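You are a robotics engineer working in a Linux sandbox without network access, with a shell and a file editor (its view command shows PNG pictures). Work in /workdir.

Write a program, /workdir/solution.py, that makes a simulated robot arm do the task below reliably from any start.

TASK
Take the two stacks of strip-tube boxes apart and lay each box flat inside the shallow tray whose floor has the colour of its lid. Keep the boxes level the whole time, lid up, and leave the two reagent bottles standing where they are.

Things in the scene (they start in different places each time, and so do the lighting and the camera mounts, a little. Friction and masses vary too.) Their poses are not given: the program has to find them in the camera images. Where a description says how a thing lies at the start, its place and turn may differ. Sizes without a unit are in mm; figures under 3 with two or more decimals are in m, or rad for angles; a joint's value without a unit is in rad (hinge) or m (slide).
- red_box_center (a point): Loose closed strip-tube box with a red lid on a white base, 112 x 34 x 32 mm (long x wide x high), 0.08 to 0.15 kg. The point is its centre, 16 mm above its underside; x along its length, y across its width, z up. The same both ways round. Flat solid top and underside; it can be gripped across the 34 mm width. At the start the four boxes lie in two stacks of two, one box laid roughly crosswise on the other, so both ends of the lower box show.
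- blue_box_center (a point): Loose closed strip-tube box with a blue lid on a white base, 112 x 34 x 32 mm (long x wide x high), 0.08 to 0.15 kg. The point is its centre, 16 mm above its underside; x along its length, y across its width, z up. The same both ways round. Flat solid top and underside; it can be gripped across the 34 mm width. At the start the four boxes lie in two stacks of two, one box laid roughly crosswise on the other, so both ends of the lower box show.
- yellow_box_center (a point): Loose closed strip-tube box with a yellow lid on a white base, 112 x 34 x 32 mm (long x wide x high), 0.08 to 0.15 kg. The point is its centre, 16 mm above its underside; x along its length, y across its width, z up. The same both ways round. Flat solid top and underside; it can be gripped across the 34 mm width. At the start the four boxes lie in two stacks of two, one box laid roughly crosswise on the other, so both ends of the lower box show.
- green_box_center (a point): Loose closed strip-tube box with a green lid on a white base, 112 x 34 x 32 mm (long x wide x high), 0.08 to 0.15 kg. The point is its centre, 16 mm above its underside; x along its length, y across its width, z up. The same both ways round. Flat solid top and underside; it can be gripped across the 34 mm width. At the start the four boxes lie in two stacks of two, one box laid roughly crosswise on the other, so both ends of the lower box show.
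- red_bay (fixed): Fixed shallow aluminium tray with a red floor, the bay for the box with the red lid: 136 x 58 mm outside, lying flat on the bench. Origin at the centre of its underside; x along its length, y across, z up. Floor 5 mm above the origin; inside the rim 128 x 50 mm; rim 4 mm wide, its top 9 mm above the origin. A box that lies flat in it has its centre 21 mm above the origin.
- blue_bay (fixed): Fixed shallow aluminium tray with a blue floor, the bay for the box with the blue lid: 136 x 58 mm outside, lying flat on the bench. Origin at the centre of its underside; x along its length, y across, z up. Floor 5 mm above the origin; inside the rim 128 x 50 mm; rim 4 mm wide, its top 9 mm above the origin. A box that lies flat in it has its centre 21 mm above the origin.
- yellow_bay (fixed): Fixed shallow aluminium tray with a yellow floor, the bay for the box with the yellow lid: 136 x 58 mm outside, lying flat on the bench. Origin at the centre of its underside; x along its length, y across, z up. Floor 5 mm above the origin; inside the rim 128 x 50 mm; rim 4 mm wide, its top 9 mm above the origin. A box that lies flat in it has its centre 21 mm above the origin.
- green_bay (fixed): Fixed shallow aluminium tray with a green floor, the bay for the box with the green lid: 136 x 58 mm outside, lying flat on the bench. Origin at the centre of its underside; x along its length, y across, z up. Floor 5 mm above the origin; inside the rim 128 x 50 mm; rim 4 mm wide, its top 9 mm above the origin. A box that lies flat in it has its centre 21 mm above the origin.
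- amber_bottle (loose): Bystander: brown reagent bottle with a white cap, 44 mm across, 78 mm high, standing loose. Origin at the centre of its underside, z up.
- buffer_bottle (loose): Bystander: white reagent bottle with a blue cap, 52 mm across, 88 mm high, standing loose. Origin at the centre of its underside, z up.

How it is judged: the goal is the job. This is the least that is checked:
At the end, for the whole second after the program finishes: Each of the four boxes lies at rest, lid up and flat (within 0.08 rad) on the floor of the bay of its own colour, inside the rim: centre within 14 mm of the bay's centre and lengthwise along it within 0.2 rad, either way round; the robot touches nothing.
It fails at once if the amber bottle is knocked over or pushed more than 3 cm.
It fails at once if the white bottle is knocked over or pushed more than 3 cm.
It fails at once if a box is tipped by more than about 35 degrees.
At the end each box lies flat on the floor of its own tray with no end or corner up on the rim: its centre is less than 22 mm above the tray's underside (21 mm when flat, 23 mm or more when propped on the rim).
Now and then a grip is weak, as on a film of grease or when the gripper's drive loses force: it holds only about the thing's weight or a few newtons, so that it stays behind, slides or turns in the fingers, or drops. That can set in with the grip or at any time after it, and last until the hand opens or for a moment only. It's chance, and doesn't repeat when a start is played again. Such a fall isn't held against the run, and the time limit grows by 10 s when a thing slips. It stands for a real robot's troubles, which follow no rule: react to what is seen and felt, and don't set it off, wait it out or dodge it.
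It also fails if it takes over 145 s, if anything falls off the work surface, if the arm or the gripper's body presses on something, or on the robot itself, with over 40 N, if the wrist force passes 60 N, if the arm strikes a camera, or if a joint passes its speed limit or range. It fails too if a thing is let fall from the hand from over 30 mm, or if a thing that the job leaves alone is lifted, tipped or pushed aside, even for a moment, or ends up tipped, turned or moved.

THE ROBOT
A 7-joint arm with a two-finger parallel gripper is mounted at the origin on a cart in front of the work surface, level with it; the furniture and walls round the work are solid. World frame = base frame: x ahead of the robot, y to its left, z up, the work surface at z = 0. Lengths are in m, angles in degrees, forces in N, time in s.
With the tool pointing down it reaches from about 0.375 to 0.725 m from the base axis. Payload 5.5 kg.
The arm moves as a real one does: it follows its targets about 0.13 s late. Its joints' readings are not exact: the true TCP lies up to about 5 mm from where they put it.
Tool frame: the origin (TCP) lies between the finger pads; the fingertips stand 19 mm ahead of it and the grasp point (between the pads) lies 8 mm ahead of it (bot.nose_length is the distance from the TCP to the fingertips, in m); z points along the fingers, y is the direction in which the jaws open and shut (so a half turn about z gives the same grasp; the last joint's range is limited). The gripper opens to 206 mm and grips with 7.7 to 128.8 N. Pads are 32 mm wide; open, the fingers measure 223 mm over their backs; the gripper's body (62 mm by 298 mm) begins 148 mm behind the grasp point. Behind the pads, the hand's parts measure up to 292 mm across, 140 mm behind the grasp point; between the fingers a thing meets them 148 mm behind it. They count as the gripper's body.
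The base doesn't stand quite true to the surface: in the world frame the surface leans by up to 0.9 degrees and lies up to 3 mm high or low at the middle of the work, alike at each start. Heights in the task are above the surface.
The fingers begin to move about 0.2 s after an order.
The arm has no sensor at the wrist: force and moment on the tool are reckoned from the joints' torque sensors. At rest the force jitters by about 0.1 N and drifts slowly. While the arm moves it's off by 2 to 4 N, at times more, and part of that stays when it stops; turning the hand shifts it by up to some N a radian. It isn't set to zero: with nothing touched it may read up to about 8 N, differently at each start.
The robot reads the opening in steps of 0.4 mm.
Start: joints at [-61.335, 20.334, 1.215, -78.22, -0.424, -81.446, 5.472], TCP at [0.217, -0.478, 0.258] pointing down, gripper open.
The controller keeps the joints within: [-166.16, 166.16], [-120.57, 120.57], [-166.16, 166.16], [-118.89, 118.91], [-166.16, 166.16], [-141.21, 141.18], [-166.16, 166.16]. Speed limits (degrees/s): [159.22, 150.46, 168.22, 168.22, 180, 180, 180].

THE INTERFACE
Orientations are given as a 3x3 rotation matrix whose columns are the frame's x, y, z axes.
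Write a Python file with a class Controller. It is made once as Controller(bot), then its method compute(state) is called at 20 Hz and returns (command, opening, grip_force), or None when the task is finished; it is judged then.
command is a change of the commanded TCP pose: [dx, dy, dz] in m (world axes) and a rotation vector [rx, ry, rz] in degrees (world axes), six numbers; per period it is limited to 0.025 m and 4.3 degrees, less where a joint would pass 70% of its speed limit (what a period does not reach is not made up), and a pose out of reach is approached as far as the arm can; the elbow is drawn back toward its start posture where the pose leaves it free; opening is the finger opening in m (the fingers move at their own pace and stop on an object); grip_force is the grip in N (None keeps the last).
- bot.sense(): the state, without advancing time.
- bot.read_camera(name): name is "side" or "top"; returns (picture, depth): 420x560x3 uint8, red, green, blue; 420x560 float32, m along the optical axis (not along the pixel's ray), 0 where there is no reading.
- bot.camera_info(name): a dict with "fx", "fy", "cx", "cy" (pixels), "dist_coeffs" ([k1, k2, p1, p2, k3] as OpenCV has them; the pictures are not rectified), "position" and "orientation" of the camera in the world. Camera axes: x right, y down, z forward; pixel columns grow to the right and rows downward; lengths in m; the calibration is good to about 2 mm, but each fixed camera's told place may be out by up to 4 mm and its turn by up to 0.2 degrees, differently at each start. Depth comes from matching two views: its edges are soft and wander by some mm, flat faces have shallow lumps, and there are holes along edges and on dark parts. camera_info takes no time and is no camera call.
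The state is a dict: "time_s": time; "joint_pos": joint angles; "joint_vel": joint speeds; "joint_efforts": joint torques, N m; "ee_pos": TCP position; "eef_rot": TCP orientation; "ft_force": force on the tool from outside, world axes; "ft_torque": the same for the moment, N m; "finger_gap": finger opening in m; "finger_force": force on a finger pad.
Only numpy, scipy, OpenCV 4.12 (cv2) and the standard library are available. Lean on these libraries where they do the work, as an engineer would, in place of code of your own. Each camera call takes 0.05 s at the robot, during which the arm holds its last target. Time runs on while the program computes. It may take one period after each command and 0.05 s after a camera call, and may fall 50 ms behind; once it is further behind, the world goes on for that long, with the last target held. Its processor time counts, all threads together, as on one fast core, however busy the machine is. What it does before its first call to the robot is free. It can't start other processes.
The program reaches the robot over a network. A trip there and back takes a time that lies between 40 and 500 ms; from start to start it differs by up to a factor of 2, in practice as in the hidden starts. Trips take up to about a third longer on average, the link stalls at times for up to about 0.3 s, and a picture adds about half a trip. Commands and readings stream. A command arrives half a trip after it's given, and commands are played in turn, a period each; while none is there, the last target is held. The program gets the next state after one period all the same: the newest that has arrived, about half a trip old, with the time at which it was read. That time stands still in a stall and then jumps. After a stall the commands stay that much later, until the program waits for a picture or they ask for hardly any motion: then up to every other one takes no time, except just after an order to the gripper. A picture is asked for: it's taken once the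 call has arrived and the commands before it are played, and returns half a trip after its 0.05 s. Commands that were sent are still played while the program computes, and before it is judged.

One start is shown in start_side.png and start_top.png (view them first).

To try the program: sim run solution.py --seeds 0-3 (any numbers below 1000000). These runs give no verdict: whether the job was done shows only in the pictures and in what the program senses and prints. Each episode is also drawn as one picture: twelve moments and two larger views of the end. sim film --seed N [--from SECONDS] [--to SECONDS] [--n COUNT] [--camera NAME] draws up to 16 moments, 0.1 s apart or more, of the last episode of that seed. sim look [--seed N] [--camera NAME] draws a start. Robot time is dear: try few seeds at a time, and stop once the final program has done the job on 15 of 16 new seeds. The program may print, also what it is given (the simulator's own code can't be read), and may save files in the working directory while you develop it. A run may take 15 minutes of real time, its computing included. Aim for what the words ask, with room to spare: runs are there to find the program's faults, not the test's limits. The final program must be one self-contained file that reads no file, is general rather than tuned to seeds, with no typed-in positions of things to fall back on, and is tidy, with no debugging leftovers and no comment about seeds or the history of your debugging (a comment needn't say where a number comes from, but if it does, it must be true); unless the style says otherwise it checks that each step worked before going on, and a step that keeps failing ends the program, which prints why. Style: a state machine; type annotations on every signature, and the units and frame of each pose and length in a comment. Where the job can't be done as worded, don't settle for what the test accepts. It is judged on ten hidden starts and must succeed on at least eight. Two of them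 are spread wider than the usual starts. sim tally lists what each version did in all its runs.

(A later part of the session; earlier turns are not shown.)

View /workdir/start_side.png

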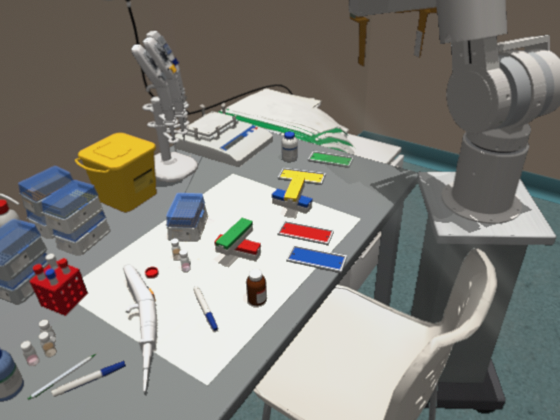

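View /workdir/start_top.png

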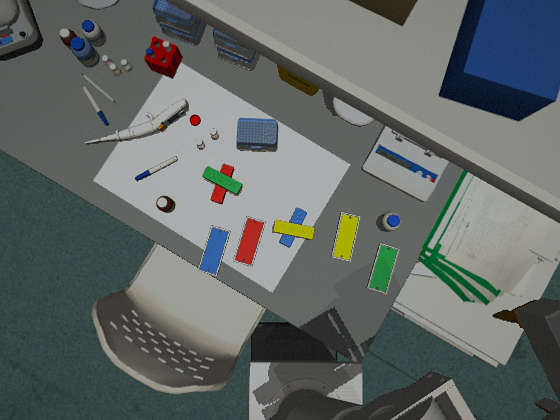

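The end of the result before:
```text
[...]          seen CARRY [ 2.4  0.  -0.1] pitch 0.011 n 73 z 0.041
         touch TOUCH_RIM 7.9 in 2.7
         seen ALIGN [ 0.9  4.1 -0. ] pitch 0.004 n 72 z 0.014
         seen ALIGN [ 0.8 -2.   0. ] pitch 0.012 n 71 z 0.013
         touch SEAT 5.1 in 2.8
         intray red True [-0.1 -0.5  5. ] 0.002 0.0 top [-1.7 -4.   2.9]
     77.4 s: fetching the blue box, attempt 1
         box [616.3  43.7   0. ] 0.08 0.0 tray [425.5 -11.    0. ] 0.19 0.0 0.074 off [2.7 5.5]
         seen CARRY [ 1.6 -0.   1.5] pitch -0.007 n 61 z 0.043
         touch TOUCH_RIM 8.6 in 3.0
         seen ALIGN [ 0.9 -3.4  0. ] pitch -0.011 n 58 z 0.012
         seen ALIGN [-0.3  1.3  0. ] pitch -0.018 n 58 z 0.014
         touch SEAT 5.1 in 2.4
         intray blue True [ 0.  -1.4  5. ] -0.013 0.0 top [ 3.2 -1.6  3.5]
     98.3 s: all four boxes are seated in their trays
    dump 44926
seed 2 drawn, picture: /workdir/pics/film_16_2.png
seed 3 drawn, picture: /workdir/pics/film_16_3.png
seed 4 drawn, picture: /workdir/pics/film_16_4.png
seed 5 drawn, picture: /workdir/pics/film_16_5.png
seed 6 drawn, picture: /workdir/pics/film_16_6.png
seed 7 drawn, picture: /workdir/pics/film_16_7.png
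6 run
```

```bash
cd /workdir; cat > an.py <<'E'
import pickle,sys,numpy as np
from collections import Counter
np.set_printoptions(precision=1,suppress=True,linewidth=200)
o=pickle.load(open(f'd/r{sys.argv[1]}.pkl','rb'));L=o['log']
if len(sys.argv)==2:
    c=Counter()
    for a,b in zip(L,L[1:]):c[a[0]]+=b[1]['time_s']-a[1]['time_s']
    print({k:round(v,1) for k,v in c.items()})
else:
  for k,(n,st,tcp,op) in enumerate(L):
    if float(sys.argv[2])<st['time_s']<float(sys.argv[3]) and k%int(sys.argv[4])==0:print(n,round(st['time_s'],2),round(tcp[2]*1e3,1),(tcp-st['ee_pos'])*1e3,st['ft_force'],round(st['finger_gap']*1e3,1),round(st['finger_force'],1))
E
for k in 43174 43146 44926 44741; do python3 an.py $k; done; python3 an.py 44725 16 20.6 2; echo;  python3 an.py 44921 86.5 90.6 2; echo; python3 an.py 42279 35.3 37 1; echo; python3 an.py 43146 40 51 2
```

```text
{'CALIBRATE': 2.3, 'APPROACH': 17.1, 'GAUGE': 6.4, 'GRASP': 9.3, 'CARRY': 13.3, 'TOUCH_RIM': 18.2, 'ALIGN': 11.0, 'SEAT': 11.5, 'RELEASE': 2.4, 'PARK': 12.8}
{'CALIBRATE': 2.3, 'APPROACH': 15.1, 'GAUGE': 5.5, 'GRASP': 9.0, 'CARRY': 11.0, 'TOUCH_RIM': 19.0, 'ALIGN': 8.9, 'SEAT': 12.4, 'RELEASE': 2.3, 'PARK': 12.7}
{'CALIBRATE': 2.2, 'APPROACH': 15.1, 'GAUGE': 6.2, 'GRASP': 8.6, 'CARRY': 10.3, 'TOUCH_RIM': 17.8, 'ALIGN': 13.4, 'SEAT': 10.0, 'RELEASE': 2.2, 'PARK': 12.6}
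{'CALIBRATE': 1.9, 'APPROACH': 14.3, 'GAUGE': 4.8, 'GRASP': 7.7, 'CARRY': 9.7, 'TOUCH_RIM': 15.7, 'ALIGN': 8.6, 'SEAT': 9.3, 'RELEASE': 2.0, 'PARK': 12.7}
TOUCH_RIM 16.07 44.1 [ 0.4 -2.2 -0.8] [ 0.   0.2 -2.6] 34.1 20.0
TOUCH_RIM 16.16 43.7 [-0.5  0.1 -1.4] [-0.   0.  -0.9] 34.1 20.0
TOUCH_RIM 16.26 43.3 [-0.7  2.8 -1.7] [-0.3  0.6  0.3] 34.1 20.0
TOUCH_RIM 16.36 42.8 [ 0.3  2.7 -1.5] [-0.  -0.4 -1.1] 34.1 20.0
TOUCH_RIM 16.47 42.4 [ 0.1  1.2 -1.5] [-0.4 -0.3 -0.8] 34.1 20.0
TOUCH_RIM 16.57 41.9 [-0.1  0.5 -1.6] [-0.2 -0.  -1.6] 34.1 20.0
TOUCH_RIM 16.65 41.5 [-0.1  0.4 -1.7] [-0.9  0.2 -1.5] 34.1 20.0
TOUCH_RIM 16.77 41.0 [-0.   0.5 -1.6] [-1.4 -0.4 -1.5] 34.1 20.0
TOUCH_RIM 16.86 40.6 [-0.   0.5 -1.6] [-1.4 -0.1 -1.7] 34.1 20.0
TOUCH_RIM 16.95 40.1 [-0.1  0.4 -1.7] [-1.2  0.5 -1.1] 34.1 20.0
TOUCH_RIM 17.07 39.7 [-0.1  0.4 -1.6] [-0.2  0.5 -0.9] 34.1 20.0
TOUCH_RIM 17.16 39.2 [-0.1  0.4 -1.7] [ 0.4  0.6 -0.2] 34.1 20.0
TOUCH_RIM 17.26 38.8 [-0.1  0.4 -1.7] [ 0.7  1.  -0.4] 34.1 20.0
TOUCH_RIM 17.36 38.3 [-0.1  0.4 -1.7] [-0.   0.9  0.1] 34.1 20.0
TOUCH_RIM 17.47 37.9 [-0.1  0.4 -1.6] [-0.1  1.  -0.2] 34.1 20.0
TOUCH_RIM 17.57 37.4 [-0.1  0.4 -1.6] [ 0.3  0.9 -0.7] 34.1 20.0
TOUCH_RIM 17.67 37.0 [-0.1  0.4 -1.6] [ 0.6  0.4 -0.4] 34.1 20.0
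TOUCH_RIM 17.76 36.5 [-0.1  0.4 -1.7] [ 0.8  0.8 -0.3] 34.1 20.0
TOUCH_RIM 17.86 36.1 [-0.1  0.4 -1.7] [ 0.7  1.1 -0.7] 34.1 20.0
TOUCH_RIM 17.96 35.6 [-0.1  0.4 -1.7] [0.7 0.8 0.1] 34.1 20.0
TOUCH_RIM 18.06 35.2 [-0.1  0.4 -1.7] [ 0.3 -0.1 -0.9] 34.1 20.0
TOUCH_RIM 18.16 34.7 [-0.1  0.4 -1.7] [ 1.1 -0.4  0.1] 34.1 20.0
TOUCH_RIM 18.26 34.3 [-0.1  0.4 -1.7] [ 1.3 -1.1  0.2] 34.1 20.0
TOUCH_RIM 18.37 33.8 [-0.1  0.4 -1.6] [ 2.  -0.8  0.3] 34.1 20.0
TOUCH_RIM 18.47 33.4 [-0.2  0.3 -1.7] [ 1.3 -1.4  2.4] 34.1 20.0
TOUCH_RIM 18.56 33.0 [-0.3  0.3 -1.7] [ 1.5 -1.3  2.4] 34.1 20.0
TOUCH_RIM 18.67 32.6 [-0.3  0.3 -1.6] [0.9 0.2 2. ] 34.1 20.0
TOUCH_RIM 18.76 32.1 [-0.2  0.3 -1.7] [0.9 0.3 2. ] 34.1 20.0
TOUCH_RIM 18.87 31.7 [-0.1  0.3 -1.7] [0.7 0.6 2.3] 34.1 20.0
TOUCH_RIM 18.96 31.2 [-0.1  0.4 -1.7] [0.9 0.2 2.2] 34.1 20.0
TOUCH_RIM 19.07 30.8 [-0.1  0.4 -1.6] [ 0.7 -0.1  2.1] 34.1 20.0
TOUCH_RIM 19.17 30.3 [-0.1  0.4 -1.6] [ 0.4 -0.4  2. ] 34.1 20.0
TOUCH_RIM 19.27 29.9 [-0.1  0.4 -1.6] [-0.4 -0.5  3.4] 34.1 20.0
TOUCH_RIM 19.37 29.4 [-0.1  0.4 -1.6] [-0.3 -0.3  3.1] 34.1 20.0
TOUCH_RIM 19.46 29.0 [-0.1  0.4 -1.7] [-0.  -0.3  3. ] 34.1 20.0
TOUCH_RIM 19.57 28.5 [-0.1  0.4 -1.6] [ 0.2 -0.6  2.6] 34.1 20.0
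TOUCH_RIM 19.66 28.1 [-0.1  0.4 -1.7] [ 0.2 -0.8  2.7] 34.1 20.0
TOUCH_RIM 19.77 27.6 [-0.1  0.4 -1.6] [ 0.7 -0.3  2.9] 34.1 20.0
TOUCH_RIM 19.86 27.2 [-0.1  0.4 -1.7] [0.9 0.5 3.2] 34.1 20.0
TOUCH_RIM 19.96 26.7 [-0.1  0.4 -1.7] [0.6 1.3 3.3] 34.1 20.0
RELEASE 20.07 26.7 [-0.1  0.4 -1.2] [0.1 1.  3. ] 34.1 20.0
RELEASE 20.17 26.7 [-0.1  0.4 -0.7] [0.1 0.5 2.9] 34.1 20.0
RELEASE 20.26 26.7 [-0.1  0.4 -0.5] [-3.5 -0.9 13.4] 34.1 20.0
RELEASE 20.36 26.7 [-0.2  0.3 -0.5] [-0.9  0.8  1.3] 38.0 0.0
RELEASE 20.46 26.7 [ 0.1  0.4 -0.3] [-0.5  0.7 -0.1] 56.8 0.0
PARK 20.57 31.1 [-0.   0.5  4. ] [-0.2  0.5  0.2] 61.5 0.0

TOUCH_RIM 86.6 42.1 [ 0.3  2.2 -1.3] [ 0.  -0.1 -2. ] 34.1 12.2
TOUCH_RIM 86.7 41.7 [ 1.1  1.5 -1. ] [-0.3 -0.3 -2.7] 34.1 12.2
TOUCH_RIM 86.8 41.2 [ 1.6  1.3 -0.9] [-0.4  0.1 -2.4] 34.1 12.2
TOUCH_RIM 86.89 40.8 [ 1.2  1.  -1.1] [-1.  -1.2 -1.4] 34.1 12.2
TOUCH_RIM 87.0 40.3 [ 0.4  0.6 -1.5] [-0.6 -1.8 -2. ] 34.1 12.2
TOUCH_RIM 87.09 39.9 [ 0.   0.5 -1.7] [-1.  -1.3 -2.1] 34.1 12.2
TOUCH_RIM 87.2 39.4 [ 0.   0.4 -1.6] [-1.  -1.1 -1.6] 34.1 12.2
TOUCH_RIM 87.3 39.0 [ 0.1  0.5 -1.6] [-0.9 -1.1 -1.1] 34.1 12.2
TOUCH_RIM 87.38 38.6 [ 0.   0.4 -1.7] [-1.3 -1.2 -1.1] 34.1 12.2
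TOUCH_RIM 87.5 38.1 [-0.1  0.4 -1.7] [-1.4 -0.5 -1.5] 34.1 12.2
TOUCH_RIM 87.6 37.7 [-0.1  0.4 -1.7] [-1.7 -0.9 -1.3] 34.1 12.2
TOUCH_RIM 87.7 37.2 [-0.1  0.4 -1.7] [-0.6 -0.7 -2. ] 34.1 12.2
TOUCH_RIM 87.8 36.8 [-0.1  0.4 -1.7] [-0.  -0.7 -1.1] 34.1 12.2
TOUCH_RIM 87.89 36.4 [-0.1  0.4 -1.7] [ 0.6 -0.6 -1.4] 34.1 12.2
TOUCH_RIM 88.0 35.9 [-0.1  0.4 -1.7] [-0.1 -1.8 -1.3] 34.1 12.2
TOUCH_RIM 88.1 35.5 [-0.1  0.4 -1.7] [-0.  -1.2 -1.3] 34.1 12.2
TOUCH_RIM 88.2 35.0 [-0.1  0.4 -1.7] [-0.5 -0.8 -0.9] 34.1 12.2
TOUCH_RIM 88.29 34.6 [-0.1  0.4 -1.7] [ 0.1 -0.5 -1.1] 34.1 12.2
TOUCH_RIM 88.39 34.2 [-0.1  0.4 -1.7] [ 0.1 -0.6 -1. ] 34.1 12.2
TOUCH_RIM 88.5 33.7 [-0.1  0.4 -1.7] [-0.   0.1 -0.8] 34.1 12.2
TOUCH_RIM 88.59 33.3 [-0.1  0.4 -1.7] [-0.6 -0.2 -0.8] 34.1 12.2
TOUCH_RIM 88.7 32.9 [-0.1  0.4 -1.7] [-0.7 -0.1  1.2] 34.1 12.2
TOUCH_RIM 88.8 32.5 [-0.2  0.4 -1.7] [ 0.2 -0.4  1.1] 34.1 12.2
TOUCH_RIM 88.9 32.1 [-0.3  0.4 -1.7] [-0.4 -0.8  0.5] 34.1 12.2
TOUCH_RIM 89.0 31.6 [-0.2  0.4 -1.7] [-0.4 -1.5  0.4] 34.1 12.2
TOUCH_RIM 89.1 31.2 [-0.2  0.4 -1.7] [-0.7 -1.7  0.6] 34.1 12.2
TOUCH_RIM 89.2 30.8 [-0.1  0.4 -1.7] [-1.1 -2.   1.2] 34.1 12.2
TOUCH_RIM 89.29 30.4 [-0.1  0.4 -1.7] [-1.5 -1.8  1.4] 34.1 12.2
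TOUCH_RIM 89.4 29.9 [-0.1  0.4 -1.7] [-1.6 -1.3  1.1] 34.1 12.2
TOUCH_RIM 89.49 29.5 [-0.1  0.4 -1.7] [-1.1 -1.2  1.2] 34.1 12.2
TOUCH_RIM 89.6 29.0 [-0.1  0.4 -1.7] [-0.7 -1.3  1.4] 34.1 12.2
TOUCH_RIM 89.7 28.6 [-0.1  0.4 -1.7] [-1.  -0.9  1.2] 34.1 12.2
TOUCH_RIM 89.8 28.2 [-0.1  0.4 -1.7] [-0.6 -1.   0.5] 34.1 12.2
TOUCH_RIM 89.89 27.7 [-0.1  0.4 -1.7] [-1.  -0.4  1.2] 34.1 12.2
TOUCH_RIM 90.0 27.3 [-0.1  0.4 -1.7] [-0.5 -0.7  0.7] 34.1 12.2
TOUCH_RIM 90.09 26.9 [-0.1  0.4 -1.7] [-0.8 -1.3  0.1] 34.1 12.2
TOUCH_RIM 90.19 26.5 [-0.2  0.4 -1.7] [-1.2 -1.3  0.2] 34.1 12.2
RELEASE 90.3 26.5 [-0.2  0.4 -1.3] [-0.5 -1.3  0.2] 34.1 12.2
RELEASE 90.4 26.5 [-0.2  0.4 -0.8] [-0.1 -1.2 -0.1] 34.1 12.2
RELEASE 90.5 26.5 [-0.2  0.4 -0.5] [-0.7 -1.4 -0.1] 34.1 12.2

GRASP 35.32 61.9 [ 0.7  0.6 -0.1] [ 0.3 -2.7 -0.8] 74.1 0.0
GRASP 35.37 61.9 [ 0.4  0.4 -0. ] [ 0.4 -2.8 -0.1] 74.1 0.0
GRASP 35.42 61.9 [ 0.2  0.3 -0. ] [ 0.6 -2.9 -0.1] 74.1 0.0
GRASP 35.48 61.9 [ 0.   0.4 -0. ] [ 0.3 -2.8  0.3] 74.1 0.0
GRASP 35.52 61.9 [-0.1  0.5 -0.1] [ 0.3 -2.4  0.4] 74.1 0.0
GRASP 35.58 61.9 [-0.2  0.6 -0.1] [ 0.1 -2.5  0.5] 74.1 0.0
GRASP 35.62 61.9 [-0.3  0.6 -0.1] [ 0.4 -2.6  0.4] 74.1 0.0
GRASP 35.67 61.9 [-0.3  0.7 -0.1] [ 0.3 -2.8  0.2] 74.1 0.0
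GRASP 35.73 61.9 [-0.4  0.7 -0.1] [ 0.5 -2.3  0.8] 74.1 0.0
GRASP 35.76 61.9 [-0.3  0.8 -0.1] [-0.1 -2.5 -0. ] 72.9 0.0
GRASP 35.82 61.9 [-0.2  1.   0.1] [-0.1 -2.5  0.1] 63.5 0.0
GRASP 35.87 61.9 [-0.   1.1  0.2] [-0.  -2.6 -0.1] 52.5 0.0
GRASP 35.92 61.9 [0.  1.2 0.2] [ 1.5 -2.1 -0.2] 38.0 0.1
GRASP 35.97 61.9 [0.  1.2 0.2] [ 0.9 -1.7  0.7] 34.1 19.8
GRASP 36.02 61.9 [0.  1.3 0.2] [ 0.6 -1.6  0.8] 34.1 19.8
GRASP 36.08 61.9 [0.  1.3 0.2] [ 0.6 -1.5  0.5] 34.1 19.8
CARRY 36.12 63.0 [-0.   1.4  1.3] [ 0.8 -1.9 -0.1] 34.1 11.5
CARRY 36.17 65.9 [-0.   1.2  4.3] [ 1.2 -2.4  0.1] 34.1 5.8
CARRY 36.22 70.2 [-0.   0.9  8.5] [ 1.3 -2.5 -0.1] 34.1 5.4
CARRY 36.27 75.2 [ 0.2  0.4 13.7] [ 1.1 -1.6 -0.3] 34.1 5.4
CARRY 36.33 80.5 [ 0.4 -0.  19.1] [ 1.5 -2.   0.8] 34.1 5.3
CARRY 36.38 85.5 [ 0.5 -0.3 24.2] [ 0.9 -2.8  0.6] 34.1 5.3
CARRY 36.42 89.7 [ 0.4 -0.6 28.2] [ 0.8 -3.1 -1.2] 34.1 5.3
CARRY 36.47 92.6 [ 0.2 -1.  30.3] [ 2.3 -2.2 -1.9] 34.1 5.3
CARRY 36.52 93.7 [ 1.1 -1.  29.5] [ 2.5 -4.  -3.3] 34.1 5.3
CARRY 36.58 93.7 [ 2.8 -0.3 25.2] [-0.2 -3.7 -3.7] 34.1 5.3
CARRY 36.62 93.7 [ 3.  -0.  19.9] [-0.6 -2.4 -2.4] 34.1 5.3
CARRY 36.67 93.7 [ 1.8 -0.2 13.7] [-0.1 -3.9 -1.3] 33.7 4.9
PARK 36.73 94.8 [ 0.1 -0.6  8.6] [ 0.  -3.4 -0.1] 14.1 0.0
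PARK 36.77 97.5 [-1.5 -0.9  6.2] [ 0.5 -2.8  0.4] 5.1 0.0
PARK 36.83 101.4 [-2.6 -1.   6.8] [ 0.5 -3.8  0.6] 1.6 0.0
PARK 36.87 105.8 [-2.8 -1.  10. ] [ 0.2 -3.  -0.1] 0.8 0.0
PARK 36.92 110.3 [-2.3 -0.6 14.3] [-0.1 -3.8 -1.3] 0.4 0.0
PARK 36.98 114.1 [-1.9 -0.4 18.2] [ 0.5 -3.4 -1.9] 0.4 0.0

CARRY 40.02 92.3 [-4.2 -3.8 -0.5] [-3.9  1.9 -1.2] 34.1 19.8
CARRY 40.1 92.3 [-1.5 -1.1 -0.5] [-3.7  3.1  0.2] 34.1 19.8
CARRY 40.22 92.3 [ 0.2  0.9 -0.6] [-4.4  3.4 -0.7] 34.1 19.8
TOUCH_RIM 40.59 88.8 [-0.3 -0.3 -3.8] [-4.3  3.5 -0.3] 34.1 19.8
TOUCH_RIM 40.71 80.1 [ -0.    0.1 -12.6] [-3.8  3.  -0.5] 34.1 19.8
TOUCH_RIM 40.75 68.8 [  0.1   0.2 -23.9] [-4.2  2.9 -0.8] 34.1 19.8
TOUCH_RIM 40.91 57.5 [ -1.7   1.3 -34.3] [-4.4  3.3 -0.5] 34.1 19.8
TOUCH_RIM 41.0 48.8 [ -1.4   1.6 -40.1] [-3.8  2.6  1.3] 34.1 19.8
TOUCH_RIM 41.11 45.3 [ -1.9   2.1 -36.1] [-3.2  3.4  1. ] 34.1 19.8
TOUCH_RIM 41.21 45.3 [ -1.5   2.6 -25.2] [-2.9  2.3  1.1] 34.1 19.8
TOUCH_RIM 41.3 45.3 [ -0.4   2.5 -14.4] [-3.6  2.8  0.3] 34.1 19.8
TOUCH_RIM 41.4 45.3 [ 0.6  2.1 -5.3] [-4.2  2.1 -0.5] 34.1 19.8
TOUCH_RIM 41.5 45.3 [ 1.   1.7 -1.1] [-4.1  3.3 -1.4] 34.1 19.8
TOUCH_RIM 41.59 44.9 [ 0.6  2.  -1.3] [-4.2  2.8  0.4] 34.1 19.8
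TOUCH_RIM 41.7 44.4 [ 0.5  1.9 -1.5] [-3.5  2.6  0.3] 34.1 19.8
TOUCH_RIM 41.81 44.0 [ 0.2 -0.6 -1.1] [-3.4  3.9  0.2] 34.1 19.8
TOUCH_RIM 41.9 43.5 [-0.1 -2.  -0.7] [-3.8  2.5 -1.1] 34.1 19.8
TOUCH_RIM 42.0 43.1 [-0.1 -1.7 -0.8] [-4.4  3.2 -1. ] 34.1 19.8
TOUCH_RIM 42.11 42.6 [-0.  -0.6 -1.5] [-4.2  3.8 -0.4] 34.1 19.8
TOUCH_RIM 42.21 42.4 [-0.   0.1 -1.7] [-4.5  3.8 -0.4] 34.1 19.8
TOUCH_RIM 42.3 42.1 [-0.1  0.3 -1.7] [-4.3  3.4 -0.1] 34.1 19.8
TOUCH_RIM 42.41 41.7 [-0.1  0.3 -1.7] [-3.9  3.4 -0.3] 34.1 19.8
TOUCH_RIM 42.5 41.3 [-0.1  0.3 -1.7] [-3.6  3.4 -0.4] 34.1 19.8
TOUCH_RIM 42.6 41.0 [-0.   0.3 -1.7] [-2.9  3.2 -0.8] 34.1 19.8
TOUCH_RIM 42.71 40.7 [-0.1  0.4 -1.7] [-2.6  2.9 -0.5] 34.1 19.8
TOUCH_RIM 42.81 40.4 [-0.2  0.4 -1.7] [-2.8  3.  -0.4] 34.1 19.8
TOUCH_RIM 42.91 40.0 [-0.1  0.4 -1.7] [-2.7  2.6  0.3] 34.1 19.8
TOUCH_RIM 43.0 39.6 [-0.   0.3 -1.7] [-2.8  2.7  0.8] 34.1 19.8
TOUCH_RIM 43.11 39.4 [-0.1  0.4 -1.7] [-2.6  2.5  0.8] 34.1 19.8
TOUCH_RIM 43.21 39.1 [-0.2  0.4 -1.7] [-2.6  3.2  0.9] 34.1 19.8
TOUCH_RIM 43.3 38.7 [-0.1  0.4 -1.7] [-2.9  3.   0.9] 34.1 19.8
TOUCH_RIM 43.41 38.3 [-0.1  0.3 -1.7] [-2.1  2.4  0.8] 34.1 19.8
TOUCH_RIM 43.49 38.1 [-0.1  0.4 -1.7] [-2.2  2.5  0.9] 34.1 19.8
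TOUCH_RIM 43.59 37.8 [-0.1  0.4 -1.7] [-2.6  2.6  0.2] 34.1 19.8
TOUCH_RIM 43.59 37.8 [-0.1  0.4 -1.7] [-2.6  2.6  0.2] 34.1 19.8
TOUCH_RIM 43.79 37.6 [-0.1  0.4 -1.1] [-3.   3.4  1.2] 34.1 19.8
TOUCH_RIM 43.91 37.2 [-0.   0.3 -1.2] [-3.2  3.8  0.5] 34.1 19.8
TOUCH_RIM 44.01 36.7 [-0.   0.4 -1.5] [-2.8  3.1  0.4] 34.1 19.8
TOUCH_RIM 44.11 36.5 [-0.1  0.4 -1.7] [-3.   3.  -0.3] 34.1 19.8
TOUCH_RIM 44.2 36.5 [-0.2  0.4 -1.8] [-3.1  3.3  0.2] 34.1 19.8
TOUCH_RIM 44.31 36.3 [-0.3  0.4 -1.7] [-3.4  3.5 -0.8] 34.1 19.8
TOUCH_RIM 44.41 35.9 [-0.3  0.4 -1.7] [-3.5  3.2 -0.8] 34.1 19.8
TOUCH_RIM 44.51 35.6 [-0.2  0.4 -1.7] [-3.5  3.3 -0.6] 34.1 19.8
TOUCH_RIM 44.61 35.4 [-0.1  0.4 -1.7] [-3.3  3.1  0.1] 34.1 19.8
TOUCH_RIM 44.71 35.2 [-0.1  0.4 -1.7] [-3.3  3.1  0.6] 34.1 19.8
TOUCH_RIM 44.8 34.9 [-0.2  0.4 -1.7] [-3.3  2.9  0.5] 34.1 19.8
TOUCH_RIM 44.91 34.6 [-0.2  0.4 -1.7] [-3.2  2.7 -0. ] 34.1 19.8
TOUCH_RIM 45.01 34.3 [-0.1  0.4 -1.7] [-3.   2.9  0.6] 34.1 19.8
TOUCH_RIM 45.1 34.1 [-0.2  0.4 -1.7] [-2.8  3.1  0.5] 34.1 19.8
TOUCH_RIM 45.2 33.9 [-0.2  0.4 -1.7] [-2.5  3.7  0.7] 34.1 19.8
TOUCH_RIM 45.31 33.6 [-0.2  0.4 -1.7] [-2.2  3.3  0.6] 34.1 19.8
TOUCH_RIM 45.41 36.6 [-0.3  0.4  1.5] [-3.   4.7  7.2] 34.1 19.8
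TOUCH_RIM 45.49 38.5 [-0.3  0.4  3.4] [-5.3  5.8 16.9] 34.1 19.9
ALIGN 45.61 39.1 [-0.4  0.5  4.1] [-6.3  6.7 22.7] 34.1 19.9
ALIGN 45.71 39.1 [-0.5  0.7  4.2] [-6.7  7.2 27.3] 34.1 19.8
ALIGN 45.81 39.1 [-0.7  0.8  4. ] [-3.9  3.4  1. ] 34.1 19.9
ALIGN 45.9 39.1 [-1.5  1.   2.8] [-3.2  3.4 -0.9] 34.1 19.9
ALIGN 46.01 39.1 [-0.6  0.7  1. ] [-3.9  2.9  0. ] 34.1 19.9
ALIGN 46.11 39.1 [-1.1  1.1 -0.3] [-3.8  3.5 -0.4] 34.1 19.9
ALIGN 46.2 39.1 [-2.1  1.2 -0.8] [-3.7  2.9 -1.1] 34.1 19.9
ALIGN 46.3 39.1 [-1.5  0.7 -0.7] [-3.7  2.4 -0.6] 34.1 19.9
ALIGN 46.41 39.1 [-0.5  0.2 -0.6] [-3.6  3.2 -1.4] 34.1 19.9
ALIGN 46.51 39.1 [-0.   0.  -0.6] [-4.1  3.4 -0.6] 34.1 19.9
ALIGN 46.61 39.1 [-0.5  0.6 -0.6] [-3.5  3.2 -0.5] 34.1 19.9
ALIGN 47.12 39.1 [-2.   3.9 -1.1] [-3.3  1.8 -1.8] 34.1 19.9
ALIGN 47.22 39.1 [-3.1  3.5 -1.1] [-4.5  1.7 -1.1] 34.1 19.9
ALIGN 47.31 39.1 [-3.7  2.9 -1.1] [-3.6  2.  -1. ] 34.1 19.9
ALIGN 47.41 39.1 [-3.3  2.2 -0.5] [-2.7  2.6  0.6] 34.1 19.9
ALIGN 47.51 39.1 [-0.1  0.6  0.9] [-4.6  3.1 -0.8] 34.1 19.9
ALIGN 47.6 38.8 [0.9 0.3 0.9] [-3.9  1.9 -0.4] 34.1 19.9
ALIGN 47.99 38.1 [ 0.3  1.5 -0.9] [-3.3  1.8  0.4] 34.1 19.9
SEAT 48.08 37.9 [ 0.3  1.5 -1.1] [-3.4  1.9  0.3] 34.1 19.9
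SEAT 48.19 37.4 [-0.1  1.2 -1.6] [-3.7  2.5  0.4] 34.1 19.9
SEAT 48.28 37.4 [-1.1  1.  -1.7] [-4.1  2.6 -0. ] 34.1 19.9
SEAT 48.38 37.4 [-1.5  0.8 -1.8] [-4.2  3.9  0.4] 34.1 19.9
SEAT 48.49 37.4 [-1.8  0.8 -1.9] [-4.8  4.3 -0.1] 34.1 19.9
SEAT 48.59 37.4 [-1.8  0.8 -1.9] [-5.   4.3 -0.1] 34.1 19.9
SEAT 48.68 37.4 [-1.6  0.8 -1.9] [-4.8  3.9 -0.4] 34.1 19.9
SEAT 48.78 37.4 [-1.2  0.7 -1.8] [-5.3  3.1 -0.3] 34.1 19.9
SEAT 48.89 37.4 [-1.   0.6 -1.8] [-4.3  3.  -0.6] 34.1 19.9
SEAT 48.99 37.4 [-0.9  0.6 -1.8] [-4.2  3.2 -0.9] 34.1 19.9
SEAT 49.09 37.1 [-0.5  0.5 -1.6] [-4.2  3.6 -1.4] 34.1 19.9
SEAT 49.19 36.6 [-0.   0.3 -1.4] [-4.6  2.3  0.2] 34.1 19.9
SEAT 49.29 36.2 [ 0.3  0.2 -1.5] [-3.8  2.6 -0.9] 34.1 19.9
SEAT 49.39 35.7 [ 0.6  0.1 -1.6] [-4.1  2.9 -1.3] 34.1 19.9
SEAT 49.49 35.3 [ 0.9  0.  -1.7] [-4.7  2.2 -0.9] 34.1 19.9
SEAT 49.58 34.8 [ 0.6  0.1 -1.7] [-3.6  2.  -0.9] 34.1 19.9
SEAT 49.68 34.4 [ 0.5  0.2 -1.7] [-3.5  2.  -0.8] 34.1 19.9
SEAT 49.77 34.0 [ 0.3  0.2 -1.7] [-4.1  2.7 -0.9] 34.1 19.9
SEAT 49.89 33.6 [ 0.2  0.3 -1.7] [-4.6  3.1 -1.1] 34.1 19.9
SEAT 49.99 33.2 [ 0.   0.3 -1.7] [-4.4  2.9 -0.8] 34.1 19.9
SEAT 50.08 32.8 [-0.   0.3 -1.7] [-4.5  3.3 -0.4] 34.1 19.9
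SEAT 50.19 32.4 [-0.2  0.4 -1.7] [-4.1  3.5 -0.9] 34.1 19.9
SEAT 50.29 32.1 [-0.3  0.4 -1.7] [-4.   3.4 -0.8] 34.1 19.9
SEAT 50.39 31.7 [-0.4  0.4 -1.7] [-3.3  3.8 -1.3] 34.1 19.9
SEAT 50.49 31.4 [-0.5  0.5 -1.7] [-3.2  3.5 -0.6] 34.1 19.9
SEAT 50.58 31.1 [-0.5  0.5 -1.7] [-3.1  3.4 -0.2] 34.1 19.9
SEAT 50.69 30.8 [-0.6  0.5 -1.7] [-2.9  2.9  0.1] 34.1 19.9
SEAT 50.79 30.5 [-0.7  0.6 -1.7] [-3.1  3.2  0.2] 34.1 19.9
SEAT 50.88 30.2 [-0.8  0.6 -1.7] [-2.9  2.9 -0.4] 34.1 19.9
SEAT 50.98 30.0 [-0.9  0.6 -1.7] [-3.   2.8 -0.5] 34.1 19.9
```

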